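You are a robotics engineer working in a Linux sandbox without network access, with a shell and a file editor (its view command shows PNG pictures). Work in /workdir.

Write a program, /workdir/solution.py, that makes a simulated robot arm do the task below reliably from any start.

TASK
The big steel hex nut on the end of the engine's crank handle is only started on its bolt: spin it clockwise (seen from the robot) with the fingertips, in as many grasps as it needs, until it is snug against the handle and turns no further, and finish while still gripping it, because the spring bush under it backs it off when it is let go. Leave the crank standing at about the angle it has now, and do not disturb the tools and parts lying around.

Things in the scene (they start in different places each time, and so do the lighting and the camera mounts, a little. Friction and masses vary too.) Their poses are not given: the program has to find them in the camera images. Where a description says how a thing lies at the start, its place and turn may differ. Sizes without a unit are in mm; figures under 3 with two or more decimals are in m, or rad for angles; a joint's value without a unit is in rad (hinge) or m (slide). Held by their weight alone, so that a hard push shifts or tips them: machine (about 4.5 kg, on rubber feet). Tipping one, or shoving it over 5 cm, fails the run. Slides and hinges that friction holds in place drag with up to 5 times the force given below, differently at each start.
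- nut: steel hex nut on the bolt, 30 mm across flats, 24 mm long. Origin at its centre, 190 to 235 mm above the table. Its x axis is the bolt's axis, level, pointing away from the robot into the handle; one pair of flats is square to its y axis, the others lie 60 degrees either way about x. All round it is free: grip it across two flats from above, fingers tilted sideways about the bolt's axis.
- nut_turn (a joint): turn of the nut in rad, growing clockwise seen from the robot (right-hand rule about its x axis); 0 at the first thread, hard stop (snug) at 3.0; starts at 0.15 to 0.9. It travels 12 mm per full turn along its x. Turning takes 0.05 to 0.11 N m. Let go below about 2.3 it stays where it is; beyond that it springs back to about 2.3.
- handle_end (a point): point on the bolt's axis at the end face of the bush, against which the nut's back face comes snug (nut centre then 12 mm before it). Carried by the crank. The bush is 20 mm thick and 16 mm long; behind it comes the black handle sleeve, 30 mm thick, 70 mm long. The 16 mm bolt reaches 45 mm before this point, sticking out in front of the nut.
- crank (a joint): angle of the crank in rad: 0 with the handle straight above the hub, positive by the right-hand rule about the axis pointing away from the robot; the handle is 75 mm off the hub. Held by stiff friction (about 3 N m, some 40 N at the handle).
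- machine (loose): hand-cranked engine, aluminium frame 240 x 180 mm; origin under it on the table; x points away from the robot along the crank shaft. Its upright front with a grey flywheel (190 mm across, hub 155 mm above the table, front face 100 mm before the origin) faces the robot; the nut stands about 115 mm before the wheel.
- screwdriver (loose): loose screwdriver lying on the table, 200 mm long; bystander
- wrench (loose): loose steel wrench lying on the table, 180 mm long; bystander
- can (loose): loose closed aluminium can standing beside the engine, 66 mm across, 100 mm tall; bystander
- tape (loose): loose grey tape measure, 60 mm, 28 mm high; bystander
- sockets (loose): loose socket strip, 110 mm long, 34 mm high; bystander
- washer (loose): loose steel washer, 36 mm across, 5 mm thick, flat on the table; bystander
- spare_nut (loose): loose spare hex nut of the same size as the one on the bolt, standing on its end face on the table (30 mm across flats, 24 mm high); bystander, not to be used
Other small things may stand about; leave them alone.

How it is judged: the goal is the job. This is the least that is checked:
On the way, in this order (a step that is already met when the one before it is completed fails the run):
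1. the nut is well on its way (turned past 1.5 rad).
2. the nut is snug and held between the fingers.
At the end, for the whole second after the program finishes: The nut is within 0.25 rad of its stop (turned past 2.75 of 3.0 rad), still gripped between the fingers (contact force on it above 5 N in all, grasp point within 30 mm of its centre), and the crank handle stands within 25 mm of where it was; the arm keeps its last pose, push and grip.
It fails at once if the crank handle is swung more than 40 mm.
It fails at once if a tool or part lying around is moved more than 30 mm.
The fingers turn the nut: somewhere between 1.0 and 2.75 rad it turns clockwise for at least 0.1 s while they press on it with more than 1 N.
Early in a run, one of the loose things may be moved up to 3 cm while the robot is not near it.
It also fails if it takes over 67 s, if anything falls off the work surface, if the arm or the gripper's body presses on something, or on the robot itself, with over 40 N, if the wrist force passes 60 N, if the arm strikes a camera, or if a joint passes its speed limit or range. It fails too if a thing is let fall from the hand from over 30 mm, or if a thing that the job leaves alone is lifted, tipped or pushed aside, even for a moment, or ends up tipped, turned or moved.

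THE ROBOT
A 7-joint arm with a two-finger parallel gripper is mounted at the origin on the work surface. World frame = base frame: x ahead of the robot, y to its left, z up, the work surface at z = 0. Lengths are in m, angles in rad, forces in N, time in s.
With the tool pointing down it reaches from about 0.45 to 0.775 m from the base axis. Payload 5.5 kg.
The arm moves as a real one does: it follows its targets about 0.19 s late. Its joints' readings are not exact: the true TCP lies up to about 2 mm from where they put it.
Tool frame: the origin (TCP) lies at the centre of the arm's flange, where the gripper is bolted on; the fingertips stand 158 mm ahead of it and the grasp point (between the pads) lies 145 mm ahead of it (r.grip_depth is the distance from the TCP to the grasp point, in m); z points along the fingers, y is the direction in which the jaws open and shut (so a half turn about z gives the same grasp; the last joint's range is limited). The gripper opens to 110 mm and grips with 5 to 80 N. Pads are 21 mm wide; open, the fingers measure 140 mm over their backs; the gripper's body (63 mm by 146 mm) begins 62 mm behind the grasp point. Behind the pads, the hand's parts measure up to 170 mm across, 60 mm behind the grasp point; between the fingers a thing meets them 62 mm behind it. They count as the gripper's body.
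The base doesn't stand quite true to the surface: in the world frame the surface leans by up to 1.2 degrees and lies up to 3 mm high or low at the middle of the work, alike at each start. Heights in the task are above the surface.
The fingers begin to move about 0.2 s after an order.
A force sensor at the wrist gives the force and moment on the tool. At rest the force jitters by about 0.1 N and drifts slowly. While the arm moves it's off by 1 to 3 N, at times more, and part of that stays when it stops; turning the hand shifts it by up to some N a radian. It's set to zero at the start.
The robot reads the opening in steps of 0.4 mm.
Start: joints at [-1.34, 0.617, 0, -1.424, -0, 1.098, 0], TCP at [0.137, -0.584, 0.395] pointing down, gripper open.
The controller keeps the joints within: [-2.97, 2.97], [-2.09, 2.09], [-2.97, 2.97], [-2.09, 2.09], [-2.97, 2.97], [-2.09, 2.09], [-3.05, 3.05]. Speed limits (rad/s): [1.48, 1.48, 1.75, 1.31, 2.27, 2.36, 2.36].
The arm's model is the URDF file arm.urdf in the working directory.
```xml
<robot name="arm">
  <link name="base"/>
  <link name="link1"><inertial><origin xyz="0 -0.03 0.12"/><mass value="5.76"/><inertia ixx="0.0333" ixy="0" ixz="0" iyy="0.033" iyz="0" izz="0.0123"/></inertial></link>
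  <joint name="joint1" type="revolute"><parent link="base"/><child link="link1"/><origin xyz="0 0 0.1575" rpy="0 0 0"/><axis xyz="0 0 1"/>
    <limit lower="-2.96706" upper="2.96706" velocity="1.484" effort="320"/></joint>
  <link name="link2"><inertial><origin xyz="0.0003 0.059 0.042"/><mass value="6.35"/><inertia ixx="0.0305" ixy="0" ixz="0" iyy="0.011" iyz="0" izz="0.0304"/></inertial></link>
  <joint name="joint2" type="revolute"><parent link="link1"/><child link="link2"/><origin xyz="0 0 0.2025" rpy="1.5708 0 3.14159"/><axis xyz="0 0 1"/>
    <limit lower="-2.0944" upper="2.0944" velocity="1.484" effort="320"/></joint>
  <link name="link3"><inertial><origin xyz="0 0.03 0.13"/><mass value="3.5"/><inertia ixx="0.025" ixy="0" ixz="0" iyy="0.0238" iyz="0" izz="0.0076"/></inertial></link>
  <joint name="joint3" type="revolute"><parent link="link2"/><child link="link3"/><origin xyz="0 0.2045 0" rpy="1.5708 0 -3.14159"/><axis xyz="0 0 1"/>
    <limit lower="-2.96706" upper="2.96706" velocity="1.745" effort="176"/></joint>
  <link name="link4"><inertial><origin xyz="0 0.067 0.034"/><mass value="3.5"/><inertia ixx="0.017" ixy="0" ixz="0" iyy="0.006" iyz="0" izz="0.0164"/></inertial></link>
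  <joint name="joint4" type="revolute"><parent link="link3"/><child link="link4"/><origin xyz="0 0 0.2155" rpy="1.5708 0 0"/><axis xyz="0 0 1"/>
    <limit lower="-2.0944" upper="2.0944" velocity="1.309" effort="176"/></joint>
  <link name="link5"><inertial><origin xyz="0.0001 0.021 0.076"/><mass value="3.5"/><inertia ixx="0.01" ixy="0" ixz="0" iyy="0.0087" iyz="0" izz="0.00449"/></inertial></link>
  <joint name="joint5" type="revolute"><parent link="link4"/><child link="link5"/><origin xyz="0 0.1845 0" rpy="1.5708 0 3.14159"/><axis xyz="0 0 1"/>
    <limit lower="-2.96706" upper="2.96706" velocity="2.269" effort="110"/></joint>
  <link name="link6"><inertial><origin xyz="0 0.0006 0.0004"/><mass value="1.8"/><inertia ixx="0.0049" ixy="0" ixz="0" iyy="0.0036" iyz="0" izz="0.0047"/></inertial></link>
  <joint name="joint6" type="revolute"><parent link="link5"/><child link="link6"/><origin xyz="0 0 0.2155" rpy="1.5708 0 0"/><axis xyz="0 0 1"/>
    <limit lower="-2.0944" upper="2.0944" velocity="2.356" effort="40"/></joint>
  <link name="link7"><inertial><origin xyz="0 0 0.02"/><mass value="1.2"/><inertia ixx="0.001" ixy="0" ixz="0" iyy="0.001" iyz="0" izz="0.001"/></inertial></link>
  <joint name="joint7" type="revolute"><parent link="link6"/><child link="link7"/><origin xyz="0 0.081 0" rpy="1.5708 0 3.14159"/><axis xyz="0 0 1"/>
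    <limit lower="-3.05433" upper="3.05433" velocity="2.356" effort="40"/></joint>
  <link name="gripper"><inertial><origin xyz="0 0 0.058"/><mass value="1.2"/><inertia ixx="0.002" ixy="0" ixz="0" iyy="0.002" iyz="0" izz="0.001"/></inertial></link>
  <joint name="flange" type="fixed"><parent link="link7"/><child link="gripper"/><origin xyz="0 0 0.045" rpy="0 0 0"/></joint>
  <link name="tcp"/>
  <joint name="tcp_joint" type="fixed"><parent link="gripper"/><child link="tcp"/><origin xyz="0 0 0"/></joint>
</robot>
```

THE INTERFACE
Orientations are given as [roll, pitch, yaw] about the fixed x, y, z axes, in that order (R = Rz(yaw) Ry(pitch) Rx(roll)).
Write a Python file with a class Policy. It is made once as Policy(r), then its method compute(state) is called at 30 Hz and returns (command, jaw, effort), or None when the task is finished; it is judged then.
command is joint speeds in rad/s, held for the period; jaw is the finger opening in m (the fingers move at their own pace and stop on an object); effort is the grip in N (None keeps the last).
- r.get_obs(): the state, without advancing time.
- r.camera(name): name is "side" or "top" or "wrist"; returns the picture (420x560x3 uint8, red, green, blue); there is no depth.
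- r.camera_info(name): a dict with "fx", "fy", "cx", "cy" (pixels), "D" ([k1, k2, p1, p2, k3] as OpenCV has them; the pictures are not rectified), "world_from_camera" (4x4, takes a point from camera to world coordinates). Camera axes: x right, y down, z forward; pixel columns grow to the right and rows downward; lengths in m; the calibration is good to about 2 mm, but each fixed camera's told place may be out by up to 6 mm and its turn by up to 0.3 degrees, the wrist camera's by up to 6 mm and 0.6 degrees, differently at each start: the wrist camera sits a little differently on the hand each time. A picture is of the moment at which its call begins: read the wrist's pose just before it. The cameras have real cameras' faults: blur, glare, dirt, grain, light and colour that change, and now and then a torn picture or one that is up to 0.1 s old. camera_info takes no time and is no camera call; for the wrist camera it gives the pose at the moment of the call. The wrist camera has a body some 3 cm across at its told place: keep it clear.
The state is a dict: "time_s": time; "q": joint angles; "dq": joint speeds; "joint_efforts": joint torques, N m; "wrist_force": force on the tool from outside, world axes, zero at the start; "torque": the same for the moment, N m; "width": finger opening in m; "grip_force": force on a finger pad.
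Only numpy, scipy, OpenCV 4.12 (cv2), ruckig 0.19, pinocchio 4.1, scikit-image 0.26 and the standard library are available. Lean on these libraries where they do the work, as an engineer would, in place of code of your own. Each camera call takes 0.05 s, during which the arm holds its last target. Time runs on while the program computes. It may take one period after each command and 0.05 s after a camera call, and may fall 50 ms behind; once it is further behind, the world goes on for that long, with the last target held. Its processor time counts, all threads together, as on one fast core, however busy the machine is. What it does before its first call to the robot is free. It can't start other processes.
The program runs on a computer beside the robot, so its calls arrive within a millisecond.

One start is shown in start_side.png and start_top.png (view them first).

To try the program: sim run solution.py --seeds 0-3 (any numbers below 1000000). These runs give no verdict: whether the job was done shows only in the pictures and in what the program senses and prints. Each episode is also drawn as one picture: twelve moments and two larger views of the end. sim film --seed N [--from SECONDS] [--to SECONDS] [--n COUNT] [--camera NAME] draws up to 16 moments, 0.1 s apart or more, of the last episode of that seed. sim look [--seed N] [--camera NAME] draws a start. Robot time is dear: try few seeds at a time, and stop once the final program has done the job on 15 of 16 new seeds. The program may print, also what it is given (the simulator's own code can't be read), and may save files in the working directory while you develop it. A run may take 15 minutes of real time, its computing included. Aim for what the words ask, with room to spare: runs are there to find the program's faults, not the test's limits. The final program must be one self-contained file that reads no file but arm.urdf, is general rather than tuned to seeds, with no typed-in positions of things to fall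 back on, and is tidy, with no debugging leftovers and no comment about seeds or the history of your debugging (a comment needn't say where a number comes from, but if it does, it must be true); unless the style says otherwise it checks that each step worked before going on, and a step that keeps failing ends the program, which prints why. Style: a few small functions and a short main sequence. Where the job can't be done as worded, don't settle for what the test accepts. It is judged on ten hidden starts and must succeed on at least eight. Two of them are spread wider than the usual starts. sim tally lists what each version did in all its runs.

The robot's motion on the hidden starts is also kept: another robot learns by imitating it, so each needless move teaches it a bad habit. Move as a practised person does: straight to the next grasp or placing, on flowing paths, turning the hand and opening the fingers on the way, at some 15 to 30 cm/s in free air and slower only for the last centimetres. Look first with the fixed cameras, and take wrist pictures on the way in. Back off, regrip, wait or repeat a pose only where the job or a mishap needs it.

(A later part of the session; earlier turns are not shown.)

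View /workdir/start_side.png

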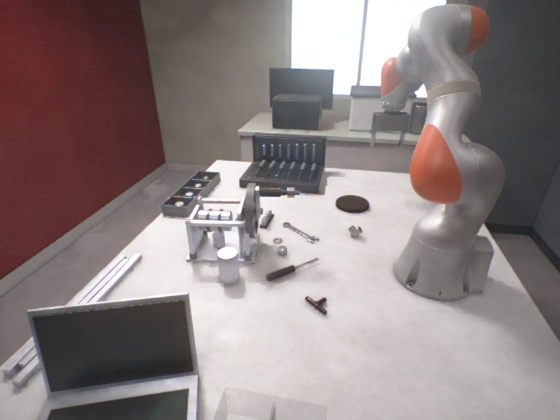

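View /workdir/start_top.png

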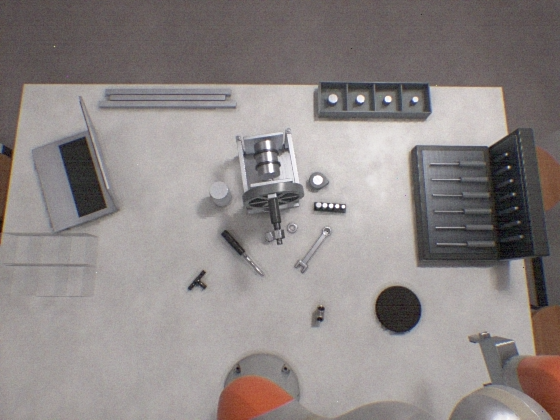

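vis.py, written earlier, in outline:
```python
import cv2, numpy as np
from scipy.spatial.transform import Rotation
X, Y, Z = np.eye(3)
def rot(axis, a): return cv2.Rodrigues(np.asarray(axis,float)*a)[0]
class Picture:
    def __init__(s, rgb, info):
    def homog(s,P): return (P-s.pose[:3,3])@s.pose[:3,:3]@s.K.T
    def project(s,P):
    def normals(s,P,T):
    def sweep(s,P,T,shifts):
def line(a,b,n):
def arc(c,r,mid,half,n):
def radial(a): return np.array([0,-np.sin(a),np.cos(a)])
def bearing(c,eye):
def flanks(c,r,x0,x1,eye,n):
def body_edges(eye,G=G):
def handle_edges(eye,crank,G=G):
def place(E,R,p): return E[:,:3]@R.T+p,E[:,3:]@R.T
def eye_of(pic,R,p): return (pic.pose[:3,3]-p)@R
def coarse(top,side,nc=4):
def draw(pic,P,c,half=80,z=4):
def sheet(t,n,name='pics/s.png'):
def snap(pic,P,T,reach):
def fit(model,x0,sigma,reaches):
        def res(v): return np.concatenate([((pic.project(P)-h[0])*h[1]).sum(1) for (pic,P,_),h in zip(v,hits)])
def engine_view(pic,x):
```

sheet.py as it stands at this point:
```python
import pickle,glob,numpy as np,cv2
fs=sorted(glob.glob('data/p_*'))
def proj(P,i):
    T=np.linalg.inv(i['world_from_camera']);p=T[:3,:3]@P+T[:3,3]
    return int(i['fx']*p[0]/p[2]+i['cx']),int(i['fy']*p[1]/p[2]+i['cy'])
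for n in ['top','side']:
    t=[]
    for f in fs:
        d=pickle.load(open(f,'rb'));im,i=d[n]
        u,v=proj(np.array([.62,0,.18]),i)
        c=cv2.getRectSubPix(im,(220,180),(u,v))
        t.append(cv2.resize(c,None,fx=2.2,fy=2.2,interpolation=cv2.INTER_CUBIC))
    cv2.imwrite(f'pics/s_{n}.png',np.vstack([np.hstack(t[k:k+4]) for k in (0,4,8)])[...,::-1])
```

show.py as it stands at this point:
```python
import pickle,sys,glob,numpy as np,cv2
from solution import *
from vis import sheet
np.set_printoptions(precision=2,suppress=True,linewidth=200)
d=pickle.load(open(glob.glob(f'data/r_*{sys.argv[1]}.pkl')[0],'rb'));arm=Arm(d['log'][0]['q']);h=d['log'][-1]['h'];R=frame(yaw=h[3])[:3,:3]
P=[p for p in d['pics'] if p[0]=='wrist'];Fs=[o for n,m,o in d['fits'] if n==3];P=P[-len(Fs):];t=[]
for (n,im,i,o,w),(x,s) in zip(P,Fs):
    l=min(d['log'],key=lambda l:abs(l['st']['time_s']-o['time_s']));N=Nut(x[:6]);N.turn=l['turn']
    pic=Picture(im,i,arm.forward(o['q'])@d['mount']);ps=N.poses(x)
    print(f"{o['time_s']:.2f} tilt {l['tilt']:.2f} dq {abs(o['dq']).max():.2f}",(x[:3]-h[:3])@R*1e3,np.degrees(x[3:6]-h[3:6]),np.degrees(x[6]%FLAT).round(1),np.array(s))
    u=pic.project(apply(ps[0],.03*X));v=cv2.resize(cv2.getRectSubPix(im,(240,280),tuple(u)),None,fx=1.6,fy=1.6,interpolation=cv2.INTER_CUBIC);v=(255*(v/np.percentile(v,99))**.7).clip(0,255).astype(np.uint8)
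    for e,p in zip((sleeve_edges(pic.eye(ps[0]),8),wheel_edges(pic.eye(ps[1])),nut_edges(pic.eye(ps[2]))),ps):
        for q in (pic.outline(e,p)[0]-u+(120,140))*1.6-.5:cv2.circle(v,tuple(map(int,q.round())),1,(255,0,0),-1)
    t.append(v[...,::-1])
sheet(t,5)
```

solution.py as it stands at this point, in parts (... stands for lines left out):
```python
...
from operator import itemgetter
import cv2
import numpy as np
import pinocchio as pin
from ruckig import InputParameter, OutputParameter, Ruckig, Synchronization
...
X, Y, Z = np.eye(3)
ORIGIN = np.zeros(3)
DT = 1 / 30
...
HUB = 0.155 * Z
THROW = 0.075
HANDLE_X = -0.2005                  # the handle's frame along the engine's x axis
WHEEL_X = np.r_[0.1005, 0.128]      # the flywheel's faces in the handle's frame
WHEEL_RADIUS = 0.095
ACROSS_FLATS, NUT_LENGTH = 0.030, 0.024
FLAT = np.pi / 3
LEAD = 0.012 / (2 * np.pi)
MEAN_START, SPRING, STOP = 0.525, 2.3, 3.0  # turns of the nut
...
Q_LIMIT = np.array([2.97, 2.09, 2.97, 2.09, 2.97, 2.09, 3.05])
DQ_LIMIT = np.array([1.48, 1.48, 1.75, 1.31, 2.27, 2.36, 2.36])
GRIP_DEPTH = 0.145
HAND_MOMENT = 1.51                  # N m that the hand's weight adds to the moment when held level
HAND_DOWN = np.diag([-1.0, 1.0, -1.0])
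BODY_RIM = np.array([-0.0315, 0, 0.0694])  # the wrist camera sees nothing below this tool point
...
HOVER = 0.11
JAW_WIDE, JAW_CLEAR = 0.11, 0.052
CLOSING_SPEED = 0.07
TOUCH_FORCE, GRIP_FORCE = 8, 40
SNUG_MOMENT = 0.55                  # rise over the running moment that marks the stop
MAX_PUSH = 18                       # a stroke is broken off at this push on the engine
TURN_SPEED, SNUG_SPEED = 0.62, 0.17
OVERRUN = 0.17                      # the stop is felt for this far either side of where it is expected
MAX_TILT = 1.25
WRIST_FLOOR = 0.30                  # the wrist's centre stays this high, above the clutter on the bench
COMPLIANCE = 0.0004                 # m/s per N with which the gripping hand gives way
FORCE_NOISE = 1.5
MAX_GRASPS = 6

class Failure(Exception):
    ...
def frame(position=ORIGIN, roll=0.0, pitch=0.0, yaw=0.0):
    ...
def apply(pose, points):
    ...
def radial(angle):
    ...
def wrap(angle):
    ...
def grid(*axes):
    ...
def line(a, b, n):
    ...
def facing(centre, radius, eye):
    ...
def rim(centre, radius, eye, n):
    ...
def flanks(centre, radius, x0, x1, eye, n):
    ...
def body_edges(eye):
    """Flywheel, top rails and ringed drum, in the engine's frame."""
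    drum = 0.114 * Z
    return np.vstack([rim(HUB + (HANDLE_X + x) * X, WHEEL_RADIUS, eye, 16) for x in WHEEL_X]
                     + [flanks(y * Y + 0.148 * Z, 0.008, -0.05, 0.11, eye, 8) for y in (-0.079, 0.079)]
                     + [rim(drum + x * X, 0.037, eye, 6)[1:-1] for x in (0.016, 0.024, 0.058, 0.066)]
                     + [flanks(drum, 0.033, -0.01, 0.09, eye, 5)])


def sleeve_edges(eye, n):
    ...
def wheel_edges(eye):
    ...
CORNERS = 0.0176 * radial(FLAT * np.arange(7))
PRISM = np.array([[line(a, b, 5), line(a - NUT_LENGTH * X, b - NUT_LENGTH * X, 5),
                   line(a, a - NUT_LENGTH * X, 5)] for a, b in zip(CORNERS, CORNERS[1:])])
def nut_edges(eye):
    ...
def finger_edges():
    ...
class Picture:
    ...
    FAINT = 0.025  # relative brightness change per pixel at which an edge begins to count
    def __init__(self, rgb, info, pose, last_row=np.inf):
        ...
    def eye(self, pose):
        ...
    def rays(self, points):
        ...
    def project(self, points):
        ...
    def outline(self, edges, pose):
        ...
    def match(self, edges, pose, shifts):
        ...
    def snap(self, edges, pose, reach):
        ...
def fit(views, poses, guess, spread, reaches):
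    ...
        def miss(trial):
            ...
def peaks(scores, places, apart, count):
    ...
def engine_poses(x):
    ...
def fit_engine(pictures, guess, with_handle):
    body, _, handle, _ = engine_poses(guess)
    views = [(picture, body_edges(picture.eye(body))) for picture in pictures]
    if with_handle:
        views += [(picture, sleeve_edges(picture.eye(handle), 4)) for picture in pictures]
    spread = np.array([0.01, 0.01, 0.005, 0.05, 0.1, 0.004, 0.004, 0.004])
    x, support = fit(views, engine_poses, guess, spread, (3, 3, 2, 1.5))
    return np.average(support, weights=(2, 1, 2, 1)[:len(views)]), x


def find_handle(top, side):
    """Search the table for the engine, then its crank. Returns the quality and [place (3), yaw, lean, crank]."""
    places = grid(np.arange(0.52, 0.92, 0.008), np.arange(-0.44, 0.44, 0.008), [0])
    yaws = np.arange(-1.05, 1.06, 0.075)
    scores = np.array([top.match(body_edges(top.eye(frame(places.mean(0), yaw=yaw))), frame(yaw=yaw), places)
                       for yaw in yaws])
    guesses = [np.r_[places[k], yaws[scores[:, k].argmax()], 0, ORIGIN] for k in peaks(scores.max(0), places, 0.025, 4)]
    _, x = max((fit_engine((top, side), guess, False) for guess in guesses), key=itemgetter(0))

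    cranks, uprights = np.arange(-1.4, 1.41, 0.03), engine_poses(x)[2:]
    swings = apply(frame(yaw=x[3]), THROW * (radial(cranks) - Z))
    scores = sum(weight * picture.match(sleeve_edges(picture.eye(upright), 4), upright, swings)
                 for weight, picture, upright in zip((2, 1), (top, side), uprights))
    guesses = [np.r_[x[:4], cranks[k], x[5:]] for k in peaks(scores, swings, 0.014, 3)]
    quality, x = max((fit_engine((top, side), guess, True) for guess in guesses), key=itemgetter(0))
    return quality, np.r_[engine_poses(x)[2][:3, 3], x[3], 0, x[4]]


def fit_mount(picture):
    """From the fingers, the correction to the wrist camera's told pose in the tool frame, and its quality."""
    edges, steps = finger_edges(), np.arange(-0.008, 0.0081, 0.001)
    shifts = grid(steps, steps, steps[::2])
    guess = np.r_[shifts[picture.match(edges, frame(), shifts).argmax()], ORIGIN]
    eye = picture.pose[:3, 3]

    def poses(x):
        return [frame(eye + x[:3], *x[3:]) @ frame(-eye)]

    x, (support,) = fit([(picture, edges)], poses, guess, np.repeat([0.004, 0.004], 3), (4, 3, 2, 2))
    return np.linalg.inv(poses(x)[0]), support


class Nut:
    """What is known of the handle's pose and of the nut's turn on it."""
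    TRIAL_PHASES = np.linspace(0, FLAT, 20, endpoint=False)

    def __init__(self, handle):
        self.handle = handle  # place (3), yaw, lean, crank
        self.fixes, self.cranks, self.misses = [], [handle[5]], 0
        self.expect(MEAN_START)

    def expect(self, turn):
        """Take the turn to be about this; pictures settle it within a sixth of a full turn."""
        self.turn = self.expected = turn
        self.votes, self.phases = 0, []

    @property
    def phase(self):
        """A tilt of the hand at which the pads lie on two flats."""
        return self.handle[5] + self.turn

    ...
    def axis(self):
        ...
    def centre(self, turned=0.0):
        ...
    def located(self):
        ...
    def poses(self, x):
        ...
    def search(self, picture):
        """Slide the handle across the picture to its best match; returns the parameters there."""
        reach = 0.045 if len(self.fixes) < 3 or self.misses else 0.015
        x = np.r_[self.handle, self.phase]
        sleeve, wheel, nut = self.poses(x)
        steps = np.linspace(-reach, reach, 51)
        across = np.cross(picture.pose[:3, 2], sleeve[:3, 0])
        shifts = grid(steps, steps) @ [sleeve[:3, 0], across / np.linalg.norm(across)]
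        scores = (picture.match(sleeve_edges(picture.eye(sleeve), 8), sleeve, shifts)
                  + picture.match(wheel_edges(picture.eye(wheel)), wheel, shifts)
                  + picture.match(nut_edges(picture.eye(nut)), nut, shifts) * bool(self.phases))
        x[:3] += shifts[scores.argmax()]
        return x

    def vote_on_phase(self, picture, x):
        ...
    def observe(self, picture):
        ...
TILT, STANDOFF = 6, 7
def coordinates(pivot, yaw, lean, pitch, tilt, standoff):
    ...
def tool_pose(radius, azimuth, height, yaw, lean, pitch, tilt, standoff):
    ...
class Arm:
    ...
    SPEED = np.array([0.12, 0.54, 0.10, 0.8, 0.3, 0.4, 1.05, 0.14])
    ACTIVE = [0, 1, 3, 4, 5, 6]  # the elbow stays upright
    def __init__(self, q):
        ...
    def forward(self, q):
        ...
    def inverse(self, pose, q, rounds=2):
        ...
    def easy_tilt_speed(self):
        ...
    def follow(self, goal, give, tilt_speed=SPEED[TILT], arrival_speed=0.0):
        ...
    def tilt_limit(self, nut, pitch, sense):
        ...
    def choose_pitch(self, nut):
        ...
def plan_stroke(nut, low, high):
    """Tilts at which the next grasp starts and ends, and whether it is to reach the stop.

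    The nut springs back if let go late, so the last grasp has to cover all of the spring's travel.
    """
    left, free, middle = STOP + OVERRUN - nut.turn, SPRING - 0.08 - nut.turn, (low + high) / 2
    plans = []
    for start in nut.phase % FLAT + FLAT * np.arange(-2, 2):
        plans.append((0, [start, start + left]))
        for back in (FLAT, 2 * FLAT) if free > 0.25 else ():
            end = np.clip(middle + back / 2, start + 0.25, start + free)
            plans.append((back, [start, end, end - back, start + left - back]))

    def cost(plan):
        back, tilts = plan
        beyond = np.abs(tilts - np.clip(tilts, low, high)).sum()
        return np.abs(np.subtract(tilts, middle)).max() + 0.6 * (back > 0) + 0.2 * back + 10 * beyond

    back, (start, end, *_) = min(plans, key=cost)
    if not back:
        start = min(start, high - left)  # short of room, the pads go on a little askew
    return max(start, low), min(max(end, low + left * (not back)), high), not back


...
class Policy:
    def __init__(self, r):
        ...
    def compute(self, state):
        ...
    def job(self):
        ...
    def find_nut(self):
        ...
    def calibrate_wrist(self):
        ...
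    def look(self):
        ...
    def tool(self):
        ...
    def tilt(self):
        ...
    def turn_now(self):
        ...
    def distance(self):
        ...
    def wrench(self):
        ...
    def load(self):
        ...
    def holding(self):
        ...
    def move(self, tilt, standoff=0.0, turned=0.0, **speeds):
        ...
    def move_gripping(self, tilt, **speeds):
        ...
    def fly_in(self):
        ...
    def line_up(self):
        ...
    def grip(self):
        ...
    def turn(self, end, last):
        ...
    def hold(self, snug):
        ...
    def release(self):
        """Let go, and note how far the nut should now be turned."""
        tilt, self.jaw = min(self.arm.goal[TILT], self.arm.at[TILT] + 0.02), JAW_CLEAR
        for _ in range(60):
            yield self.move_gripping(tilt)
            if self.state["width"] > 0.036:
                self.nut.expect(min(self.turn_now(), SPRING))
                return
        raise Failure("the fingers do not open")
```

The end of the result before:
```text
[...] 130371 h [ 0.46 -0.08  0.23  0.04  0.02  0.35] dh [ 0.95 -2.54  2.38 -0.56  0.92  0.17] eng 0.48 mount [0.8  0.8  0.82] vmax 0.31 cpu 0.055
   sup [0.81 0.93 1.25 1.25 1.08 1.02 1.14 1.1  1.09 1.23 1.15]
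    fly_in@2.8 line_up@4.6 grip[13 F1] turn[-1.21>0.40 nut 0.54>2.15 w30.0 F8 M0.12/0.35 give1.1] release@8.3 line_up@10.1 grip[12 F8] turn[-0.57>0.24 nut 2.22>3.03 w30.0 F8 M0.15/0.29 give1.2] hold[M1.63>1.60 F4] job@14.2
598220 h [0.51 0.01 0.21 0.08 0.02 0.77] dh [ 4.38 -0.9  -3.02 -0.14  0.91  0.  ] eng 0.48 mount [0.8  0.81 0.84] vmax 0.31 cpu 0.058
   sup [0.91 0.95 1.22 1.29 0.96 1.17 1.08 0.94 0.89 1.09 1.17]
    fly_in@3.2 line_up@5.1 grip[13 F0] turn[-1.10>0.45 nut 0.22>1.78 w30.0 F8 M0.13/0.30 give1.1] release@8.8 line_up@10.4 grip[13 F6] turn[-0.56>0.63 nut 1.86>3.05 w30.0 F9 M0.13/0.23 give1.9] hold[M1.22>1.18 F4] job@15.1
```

```bash
cd /workdir; cat > off3.py <<'E'
import pickle,glob,sys,numpy as np,solution as S
from solution import *
from vis import sheet
np.set_printoptions(precision=2,suppress=True,linewidth=170)
_f=S.fit;L=[]
def f(v,p,g,*a):o=_f(v,p,g,*a);L.append((v,p,o,g));return o
S.fit=f
d=pickle.load(open(glob.glob('data/r_*607743.pkl')[0],'rb'));raw=[p[1:3] for p in d['pics'][:2]]
top,side=[Picture(im,i,i['world_from_camera']) for im,i in raw];t=[[],[]]
find_handle(top,side);print(d['log'][-1]['h'])
for v,p,(x,s),g in L[-3:]:
    print(g[4],x*1e3,np.array(s))
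    for k in(0,1):
        im=cv2.undistort(raw[k][0],v[k][0].matrix,raw[k][1]['D']);u=v[k][0].project(np.array([.6,.08,.17]))
        im=cv2.resize(cv2.getRectSubPix(im,(130,130),tuple(u)),None,fx=5,fy=5,interpolation=cv2.INTER_CUBIC)
        for j in(k,k+2):
            for q in (v[j][0].outline(v[j][1],p(x)[j])[0]-u+65)*5-.5:cv2.circle(im,tuple(map(int,q.round())),1,(255,0,0),-1)
        t[k].append(im[...,::-1])
sheet(t[0]+t[1],3)
E
python off3.py; python show.py 607743 2>&1| head -10; cp pics/s.png pics/s2.png; python off3.py >/dev/null
```

View /workdir/pics/s.png

```text
[ 0.49  0.13  0.2  -0.37  0.04 -1.29]
-1.2799999999999998 [  655.1    -16.85     1.95  -409.54 -1306.64    -3.79    -1.54    -1.53] [0.39 0.3  0.52 0.42]
-0.9499999999999995 [ 655.85  -17.83    1.87 -383.13 -936.65   -1.54   -1.33   -0.9 ] [0.39 0.3  0.12 0.44]
-0.7399999999999993 [ 656.21  -18.05    1.6  -379.85 -814.81   -1.74   -1.26   -1.16] [0.39 0.29 0.1  0.38]
3.30 tilt 0.00 dq 0.54 [  6.44  26.29 -22.88] [-2.85 -3.65 -2.9 ] 10.3 [0.42 0.34 0.24]
3.52 tilt -0.00 dq 0.45 [  3.87  15.55 -17.07] [-1.07 -2.35 -0.81] 25.3 [0.54 0.35 0.13]
3.73 tilt 0.00 dq 0.41 [ -1.06   4.54 -14.43] [-0.07 -0.11  1.07] 23.1 [0.5  0.42 0.34]
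3.95 tilt 0.00 dq 0.28 [-4.08  1.32 -9.96] [-0.04 -0.97  5.16] 21.4 [0.63 0.13 0.5 ]
4.23 tilt -0.00 dq 0.14 [-3.65  0.36 -9.29] [-0.2 -1.6  1.5] 22.1 [0.67 0.25 0.41]
4.48 tilt -0.04 dq 0.28 [-2.21 -0.11 -7.45] [-0.36 -1.26  2.26] 20.6 [0.72 0.17 0.48]
4.73 tilt -0.17 dq 0.56 [-2.01 -0.99 -6.28] [ 0.02 -1.01  1.13] 23.5 [0.64 0.07 0.47]
4.98 tilt -0.37 dq 0.58 [-2.3  -1.73 -5.88] [-0.05 -0.48  0.12] 24.9 [0.55 0.09 0.46]
5.23 tilt -0.55 dq 0.38 [-1.43 -3.05 -5.9 ] [-0.77  0.17 -0.37] 24.1 [0.57 0.14 0.52]
5.48 tilt -0.64 dq 0.11 [-1.6  -2.22 -4.3 ] [-1.1  -0.19 -0.81] 25.5 [0.4  0.11 0.36]
```

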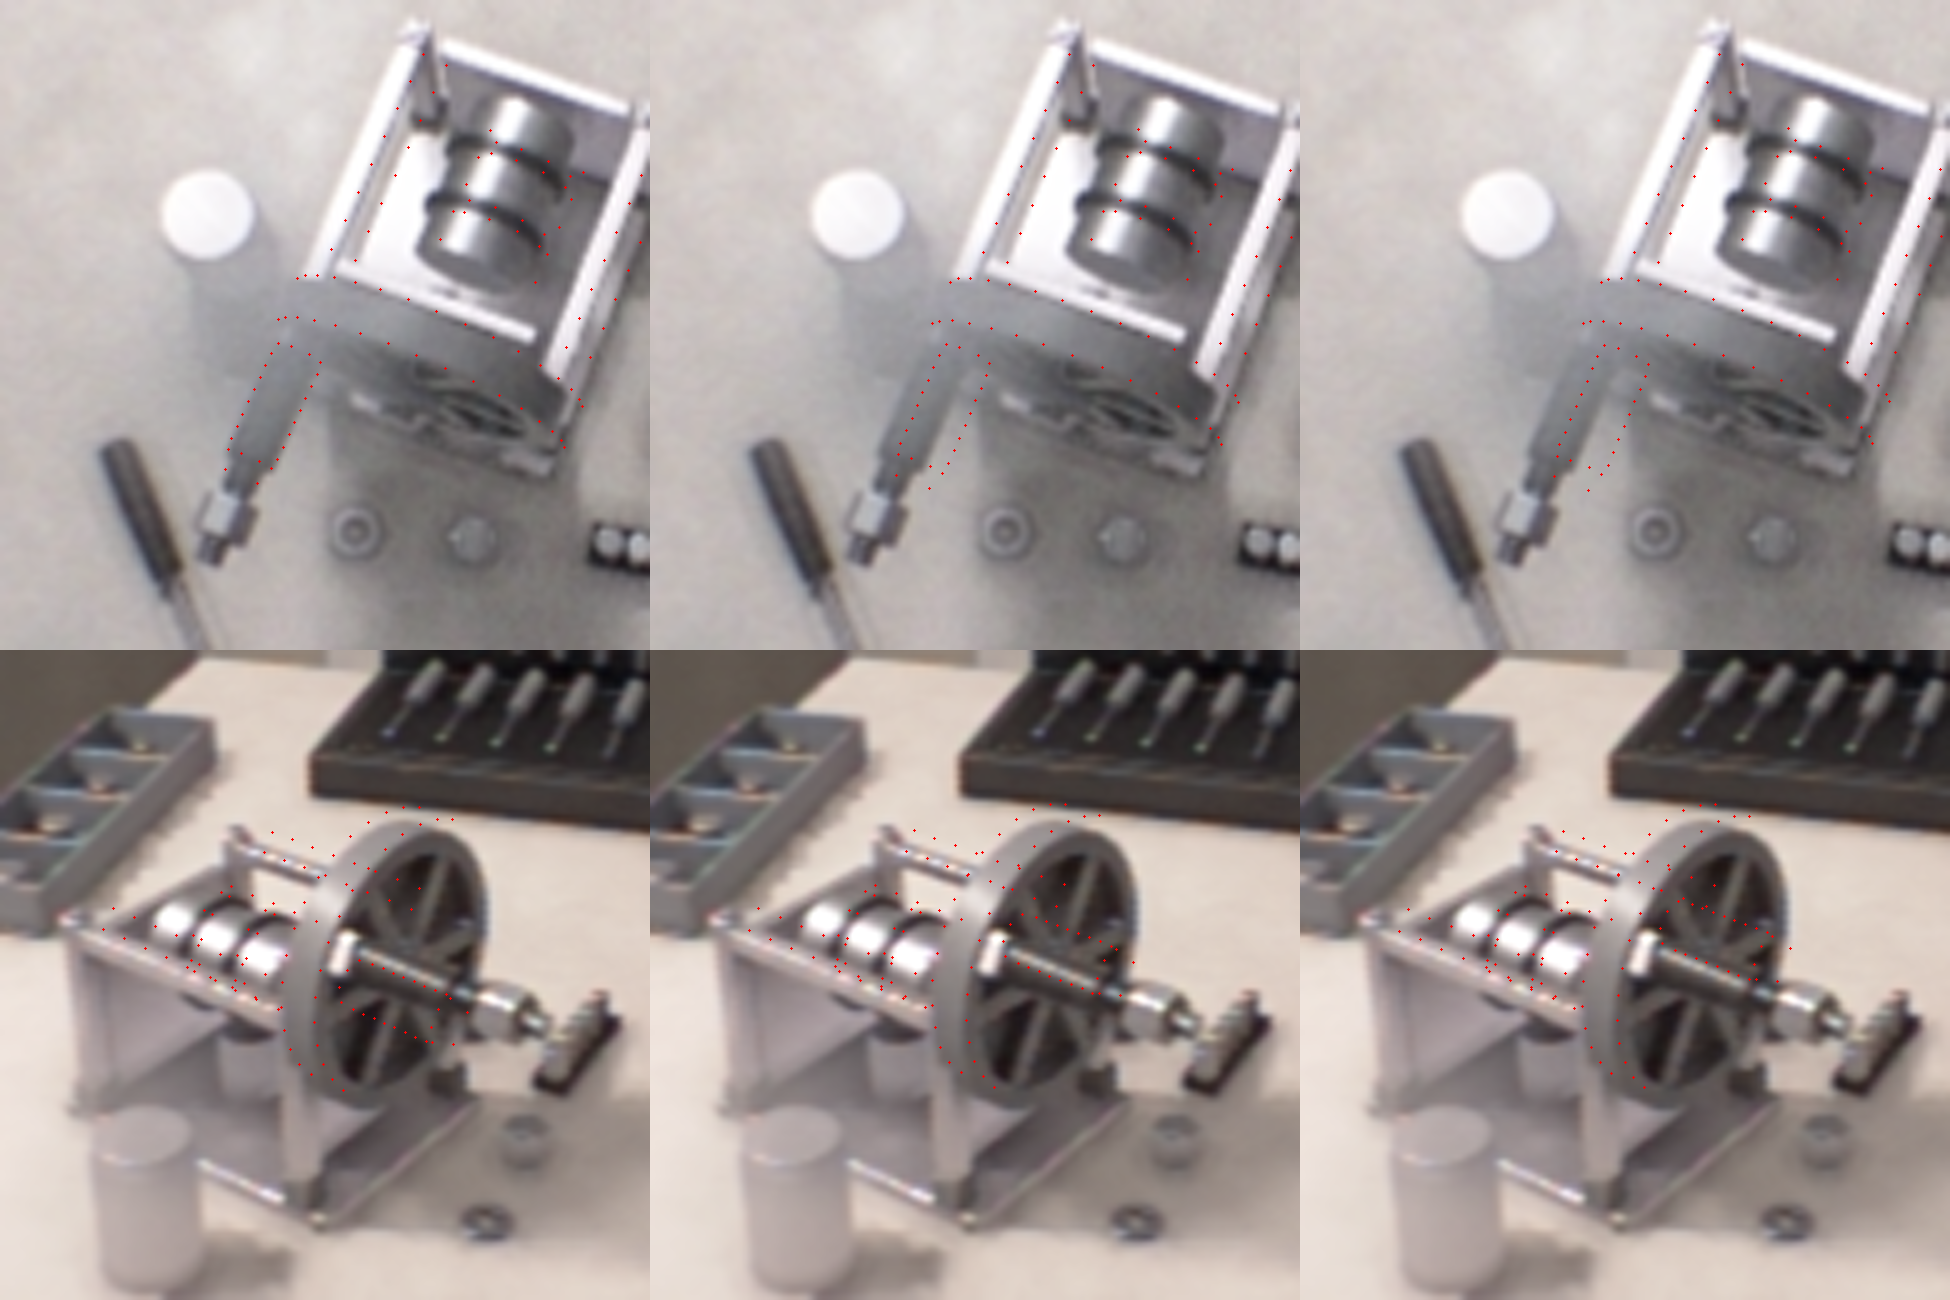

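```bash
cd /workdir; cp solution.py sol_v7.py; python - <<'E'
s=open('solution.py').read()
def rep(a,b):
    global s
    assert s.count(a)==1,a
    s=s.replace(a,b)
rep('''    drum = 0.114 * Z
    return np.vstack([rim(HUB + (HANDLE_X + x) * X, WHEEL_RADIUS, eye, 16) for x in WHEEL_X]
''','''    drum, (front, back) = 0.114 * Z, HANDLE_X + WHEEL_X
    face = HUB + (front if eye[0] < front else back) * X  # the far half of this face's rim shows too
    return np.vstack([rim(HUB + x * X, WHEEL_RADIUS, eye, 16) for x in (front, back)]
                     + [rim(face, WHEEL_RADIUS, 2 * face - eye, 12), flanks(HUB, WHEEL_RADIUS, front, back, eye, 4)]
''')
rep('''    guesses = [np.r_[places[k], yaws[scores[:, k].argmax()], 0, ORIGIN] for k in peaks(scores.max(0), places, 0.025, 4)]
''','''    guesses = [np.r_[places[k], yaws[scores[:, k].argmax()], 0, ORIGIN] for k in peaks(scores.max(0), places, 0.01, 8)]
''')
rep('weights=(2, 1, 2, 1)[:len(views)]','weights=(3, 2, 3, 2)[:len(views)]')
rep('''        steps = np.linspace(-reach, reach, 51)
        across = np.cross(picture.pose[:3, 2], sleeve[:3, 0])
        shifts = grid(steps, steps) @ [sleeve[:3, 0], across / np.linalg.norm(across)]
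''','''        steps, sight = np.linspace(-reach, reach, 45), picture.pose[:3, 3] - apply(sleeve, 0.04 * X)
        directions = np.array([sleeve[:3, 0], np.cross(sight, sleeve[:3, 0]), sight])
        shifts = grid(steps, steps, steps[::22] / 3) @ (directions / np.linalg.norm(directions, axis=1, keepdims=True))
''')
rep('''    return max(start, low), min(max(end, low + left * (not back)), high), not back
''','''    return max(start, low), min(end, high) if back else high, not back
''')
rep('''    """Tilts at which the next grasp starts and ends, and whether it is to reach the stop.
''','''    """Tilts at which the next grasp starts and, at the latest, ends, and whether it is to reach the stop.
''')
rep('''                self.nut.expect(min(self.turn_now(), SPRING))
''','''                self.nut.let_go(self.turn_now())
''')
rep('''    @property
    def phase(self):''','''    def let_go(self, turn):
        """Note a release at this turn. One reckoned past the stop shows that the crank's angle was misjudged."""
        if turn > STOP:
            self.handle[5] += turn - STOP + OVERRUN / 2
            self.cranks = [self.handle[5]]
        self.expect(min(turn, SPRING))

    @property
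    def phase(self):''')
rep('''OVERRUN = 0.17                      # the stop is felt for this far either side of where it is expected''','''OVERRUN = 0.17                      # allowance for the stop coming early or late''')
rep('''        """Let go, and note how far the nut should now be turned."""
''','')
open('solution.py','w').write(s)
E
cat > probe.py <<'E'
import pickle, time
class Policy:
    def __init__(s, r): s.r=r
    def compute(s, st):
        pickle.dump({n:(s.r.camera(n), s.r.camera_info(n)) for n in ['top','side']},open(f'data/q_{time.time_ns()}.pkl','wb'))
E
sim run probe.py --seeds 300-323 | tail -1
cat > off4.py <<'E'
import pickle,glob,sys,time,numpy as np,solution as S,sol_v7 as O,cv2
from vis import sheet
np.set_printoptions(precision=2,suppress=True,linewidth=170)
_f=S.fit;L=[]
def f(v,p,g,*a):o=_f(v,p,g,*a);L.append((v,p,o,g));return o
S.fit=f;t=[]
for fn in sorted(glob.glob('data/r_*'))+sorted(glob.glob('data/q_*'))+sorted(glob.glob('data/p_*')):
    d=pickle.load(open(fn,'rb'));raw=[p[1:3] for p in d['pics'][:2]] if 'pics' in d else [d['top'],d['side']]
    P=[S.Picture(im,i,i['world_from_camera']) for im,i in raw];t0=time.process_time();q,h=S.find_handle(*P);t0=time.process_time()-t0;_,ho=O.find_handle(*P)
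    v,p,(x,s),g=max(L[-3:],key=lambda l:np.average(l[2][1],weights=(3,2,3,2)));k=[1e3]*3+[57.3]*3
    print(fn[5],fn[-8:-4],f'{q:.2f} {t0:.2f}',np.array(s),h,'old-new',((ho-h)*k).round(0),*(('wrist-new',((d['log'][-1]['h']-h)*k).round(0)) if 'log' in d else ()))
    if 'q_' in fn or '607743' in fn:
      o=[]
      for k in(0,1):
        im=cv2.undistort(raw[k][0],v[k][0].matrix,raw[k][1]['D']);u=v[k][0].project(h[:3]*.6+.4*(x[:3]+[0,0,.1]))
        im=cv2.resize(cv2.getRectSubPix(im,(120,120),tuple(u)),None,fx=2.5,fy=2.5,interpolation=cv2.INTER_CUBIC)
        for j in(k,k+2):
            for q in (v[j][0].outline(v[j][1],p(x)[j])[0]-u+60)*2.5-.5:cv2.circle(im,tuple(map(int,q.round())),1,(255,0,0),-1)
        o.append(im[...,::-1])
      t.append(np.hstack(o))
sheet(t,4)
E
OMP_NUM_THREADS=1 python off4.py
```

View /workdir/pics/s.png

```text
24 run
r 8113 0.50 0.69 [0.46 0.36 0.62 0.53] [ 0.5   0.02  0.23 -0.25  0.    0.17] old-new [-0.  0.  1. -0.  0.  0.] wrist-new [-6. -1.  3. -1.  1.  1.]
r 0366 0.49 0.73 [0.38 0.45 0.61 0.55] [ 0.47 -0.01  0.21 -0.26  0.   -0.83] old-new [-0.  0.  1. -0.  0. -0.] wrist-new [-1.  2. -2. -0.  1. -0.]
r 4910 0.46 0.70 [0.43 0.33 0.6  0.44] [ 0.44  0.18  0.22 -0.08  0.   -0.37] old-new [-1. -0.  1.  0.  0. -1.] wrist-new [ 3.  1.  1.  0.  1. -3.]
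r 5173 0.46 0.56 [0.36 0.36 0.65 0.43] [ 0.42 -0.17  0.19  0.01  0.    1.08] old-new [-0.  0.  1.  0.  0. -0.] wrist-new [ 1.  1.  6.  1. -1. -0.]
r 6853 0.47 0.82 [0.45 0.3  0.64 0.44] [ 0.51  0.23  0.2   0.02  0.   -0.88] old-new [-0.  0.  0. -0.  0. -0.] wrist-new [ 2.  2. -1. -0.  1. -2.]
r 3068 0.45 0.86 [0.36 0.33 0.6  0.47] [ 0.57  0.03  0.22 -0.54  0.    0.23] old-new [-1.  0.  1.  0.  0. -0.] wrist-new [ 4. -1.  3.  1.  0. -2.]
r 8621 0.44 0.69 [0.33 0.33 0.54 0.56] [0.46 0.05 0.22 0.15 0.   0.7 ] old-new [-1. -0.  1. -0.  0.  0.] wrist-new [-1.  2. -3. -0.  1.  1.]
r 4478 0.52 0.62 [0.34 0.41 0.7  0.62] [ 0.49 -0.05  0.22  0.51  0.    0.43] old-new [-0. -0.  1.  0.  0. -1.] wrist-new [-7. -3.  6.  0.  0. -0.]
r 5074 0.44 0.55 [0.29 0.36 0.58 0.55] [ 0.46  0.16  0.21  0.1   0.   -0.73] old-new [ 0.  0.  1. -0.  0.  0.] wrist-new [ 8.  1.  0. -1.  1. -0.]
r 7353 0.42 0.54 [0.31 0.34 0.57 0.42] [ 0.49 -0.06  0.23 -0.26  0.    0.03] old-new [-2.  0.  1. -0.  0.  0.] wrist-new [ 1.  1.  5.  0.  1. -1.]
r 7021 0.45 0.59 [0.43 0.36 0.59 0.37] [ 0.42  0.24  0.23  0.4   0.   -0.26] old-new [-0. -0.  1.  0.  0. -0.] wrist-new [ 1. -2.  1.  0.  2. -3.]
r 7743 0.44 0.58 [0.36 0.42 0.5  0.48] [ 0.5   0.13  0.19 -0.36  0.   -1.07] old-new [  4.   3. -13.  -3.   0. -14.] wrist-new [ -5.   3.   8.  -1.   2. -13.]
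r 0371 0.50 0.49 [0.41 0.42 0.62 0.54] [ 0.46 -0.07  0.23  0.05  0.    0.36] old-new [ 1. -0.  0.  0.  0. -1.] wrist-new [ 2. -3.  2. -0.  1. -1.]
r 8220 0.48 0.57 [0.36 0.36 0.64 0.55] [0.51 0.02 0.21 0.08 0.   0.76] old-new [-1. -0.  1.  0.  0.  0.] wrist-new [ 4. -1. -2.  0.  1.  0.]
q 7518 0.47 0.70 [0.37 0.36 0.62 0.51] [ 0.49  0.02  0.22 -0.1   0.   -0.62] old-new [-1.  0.  1. -0.  0.  1.]
q 3471 0.46 0.70 [0.36 0.32 0.63 0.51] [ 0.52  0.14  0.22 -0.3   0.    0.5 ] old-new [-1.  0.  2.  0.  0. -0.]
q 9922 0.49 0.60 [0.36 0.4  0.54 0.69] [ 0.48 -0.11  0.21  0.15  0.    0.71] old-new [ 0. -0. -0.  0.  0. -0.]
q 7270 0.48 0.64 [0.43 0.36 0.57 0.56] [ 0.45  0.01  0.22 -0.01  0.    0.59] old-new [ 1. -0.  1.  0.  0. -1.]
q 4418 0.43 0.61 [0.42 0.32 0.53 0.39] [ 0.53  0.06  0.22  0.43  0.   -0.54] old-new [-0. -0.  1. -0.  0.  0.]
q 7587 0.47 0.60 [0.41 0.42 0.56 0.47] [ 0.52  0.    0.21 -0.01  0.   -0.84] old-new [-0.  0.  1. -0.  0.  0.]
q 5501 0.48 0.61 [0.36 0.45 0.67 0.4 ] [ 0.53 -0.24  0.21  0.32  0.    0.88] old-new [-0. -0.  1.  0.  0. -0.]
q 6467 0.47 0.60 [0.4  0.26 0.69 0.45] [ 0.46  0.06  0.22 -0.16  0.   -0.58] old-new [-0. -0.  1.  0.  0. -0.]
q 2566 0.42 0.69 [0.37 0.39 0.54 0.35] [ 0.48 -0.03  0.22  0.22  0.   -0.52] old-new [ 0.  0.  1. -0.  0.  1.]
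q 3726 0.49 0.64 [0.35 0.47 0.64 0.48] [ 0.49 -0.06  0.23  0.13  0.   -0.49] old-new [-1. -0. -0.  0.  0. -1.]
q 0162 0.46 0.64 [0.4  0.36 0.58 0.46] [ 0.49 -0.03  0.21  0.18  0.   -0.73] old-new [-0.  0.  1. -0.  0.  1.]
q 2016 0.44 0.61 [0.33 0.35 0.57 0.5 ] [ 0.46  0.2   0.22  0.55  0.   -0.47] old-new [ 0.  1. -2.  0.  0. -1.]
q 0799 0.41 0.80 [0.38 0.29 0.55 0.34] [0.46 0.02 0.23 0.19 0.   0.1 ] old-new [ 0.  0. -1. -0.  0.  0.]
q 8515 0.54 0.81 [0.43 0.4  0.66 0.64] [ 0.46  0.05  0.21  0.17  0.   -0.76] old-new [-0. -0.  0. -0.  0. -0.]
q 0467 0.42 0.76 [0.35 0.35 0.48 0.48] [0.52 0.08 0.23 0.21 0.   0.22] old-new [-1. -0.  1.  0.  0. -0.]
q 9496 0.45 0.63 [0.45 0.33 0.62 0.33] [0.51 0.08 0.19 0.65 0.   0.99] old-new [-1. -0.  1. -0.  0.  1.]
q 2949 0.45 0.63 [0.42 0.33 0.52 0.52] [ 0.5  -0.16  0.22  0.06  0.   -0.76] old-new [  0.  -1. -10.   1.   0.  -7.]
q 1478 0.47 0.62 [0.35 0.45 0.69 0.36] [ 0.52 -0.13  0.22  0.43  0.   -0.68] old-new [-0. -0. -1.  0.  0. -1.]
q 5252 0.49 0.85 [0.37 0.35 0.64 0.6 ] [ 0.53  0.12  0.23  0.2   0.   -0.1 ] old-new [-1.  0. -0. -0.  0. -1.]
q 3096 0.46 0.82 [0.34 0.33 0.7  0.43] [ 0.51  0.24  0.23 -0.4   0.   -0.27] old-new [-1. -0.  1. -0.  0.  0.]
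q 4939 0.45 0.78 [0.39 0.36 0.5  0.53] [ 0.51  0.16  0.23  0.17  0.   -0.3 ] old-new [-0. -0.  0.  0.  0. -0.]
q 9949 0.43 0.65 [0.36 0.31 0.5  0.57] [ 0.51  0.06  0.23 -0.43  0.    0.17] old-new [-1.  0.  1.  0.  0. -1.]
q 4971 0.46 0.86 [0.38 0.32 0.63 0.45] [ 0.44  0.21  0.23 -0.09  0.    0.09] old-new [-1. -0.  1.  0.  0. -0.]
q 5114 0.45 0.82 [0.37 0.3  0.64 0.43] [ 0.45  0.05  0.21  0.4   0.   -0.77] old-new [-0.  0.  0. -0.  0.  1.]
p 0341 0.49 0.74 [0.38 0.45 0.61 0.55] [ 0.47 -0.01  0.21 -0.26  0.   -0.83] old-new [-0.  0.  1. -0.  0. -0.]
p 7146 0.50 0.80 [0.46 0.36 0.62 0.53] [ 0.5   0.02  0.23 -0.25  0.    0.17] old-new [-0.  0.  1. -0.  0.  0.]
p 6397 0.44 0.66 [0.34 0.41 0.47 0.57] [ 0.46  0.19  0.23  0.38  0.   -0.36] old-new [-1. -1.  0.  0.  0. -1.]
p 7146 0.45 0.54 [0.34 0.33 0.68 0.41] [ 0.5  -0.11  0.22  0.02  0.    0.62] old-new [-0. -0.  0.  0.  0. -0.]
p 1735 0.45 0.78 [0.36 0.33 0.6  0.47] [ 0.57  0.03  0.22 -0.54  0.    0.23] old-new [-1.  0.  1.  0.  0. -0.]
p 8369 0.47 0.78 [0.45 0.3  0.64 0.44] [ 0.51  0.23  0.2   0.02  0.   -0.88] old-new [-0.  0.  0. -0.  0. -0.]
p 0485 0.46 0.59 [0.36 0.36 0.65 0.43] [ 0.42 -0.17  0.19  0.01  0.    1.08] old-new [-0.  0.  1.  0.  0. -0.]
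p 1334 0.46 0.65 [0.43 0.33 0.6  0.44] [ 0.44  0.18  0.22 -0.08  0.   -0.37] old-new [-1. -0.  1.  0.  0. -1.]
p 6584 0.44 0.82 [0.33 0.33 0.54 0.56] [0.46 0.05 0.22 0.15 0.   0.7 ] old-new [-1. -0.  1. -0.  0.  0.]
p 4038 0.52 0.67 [0.34 0.41 0.7  0.62] [ 0.49 -0.05  0.22  0.51  0.    0.43] old-new [-0. -0.  1.  0.  0. -1.]
p 6996 0.42 0.61 [0.31 0.34 0.57 0.42] [ 0.49 -0.06  0.23 -0.26  0.    0.03] old-new [-2.  0.  1. -0.  0.  0.]
p 5569 0.44 0.62 [0.29 0.36 0.58 0.55] [ 0.46  0.16  0.21  0.1   0.   -0.73] old-new [ 0.  0.  1. -0.  0.  0.]
```

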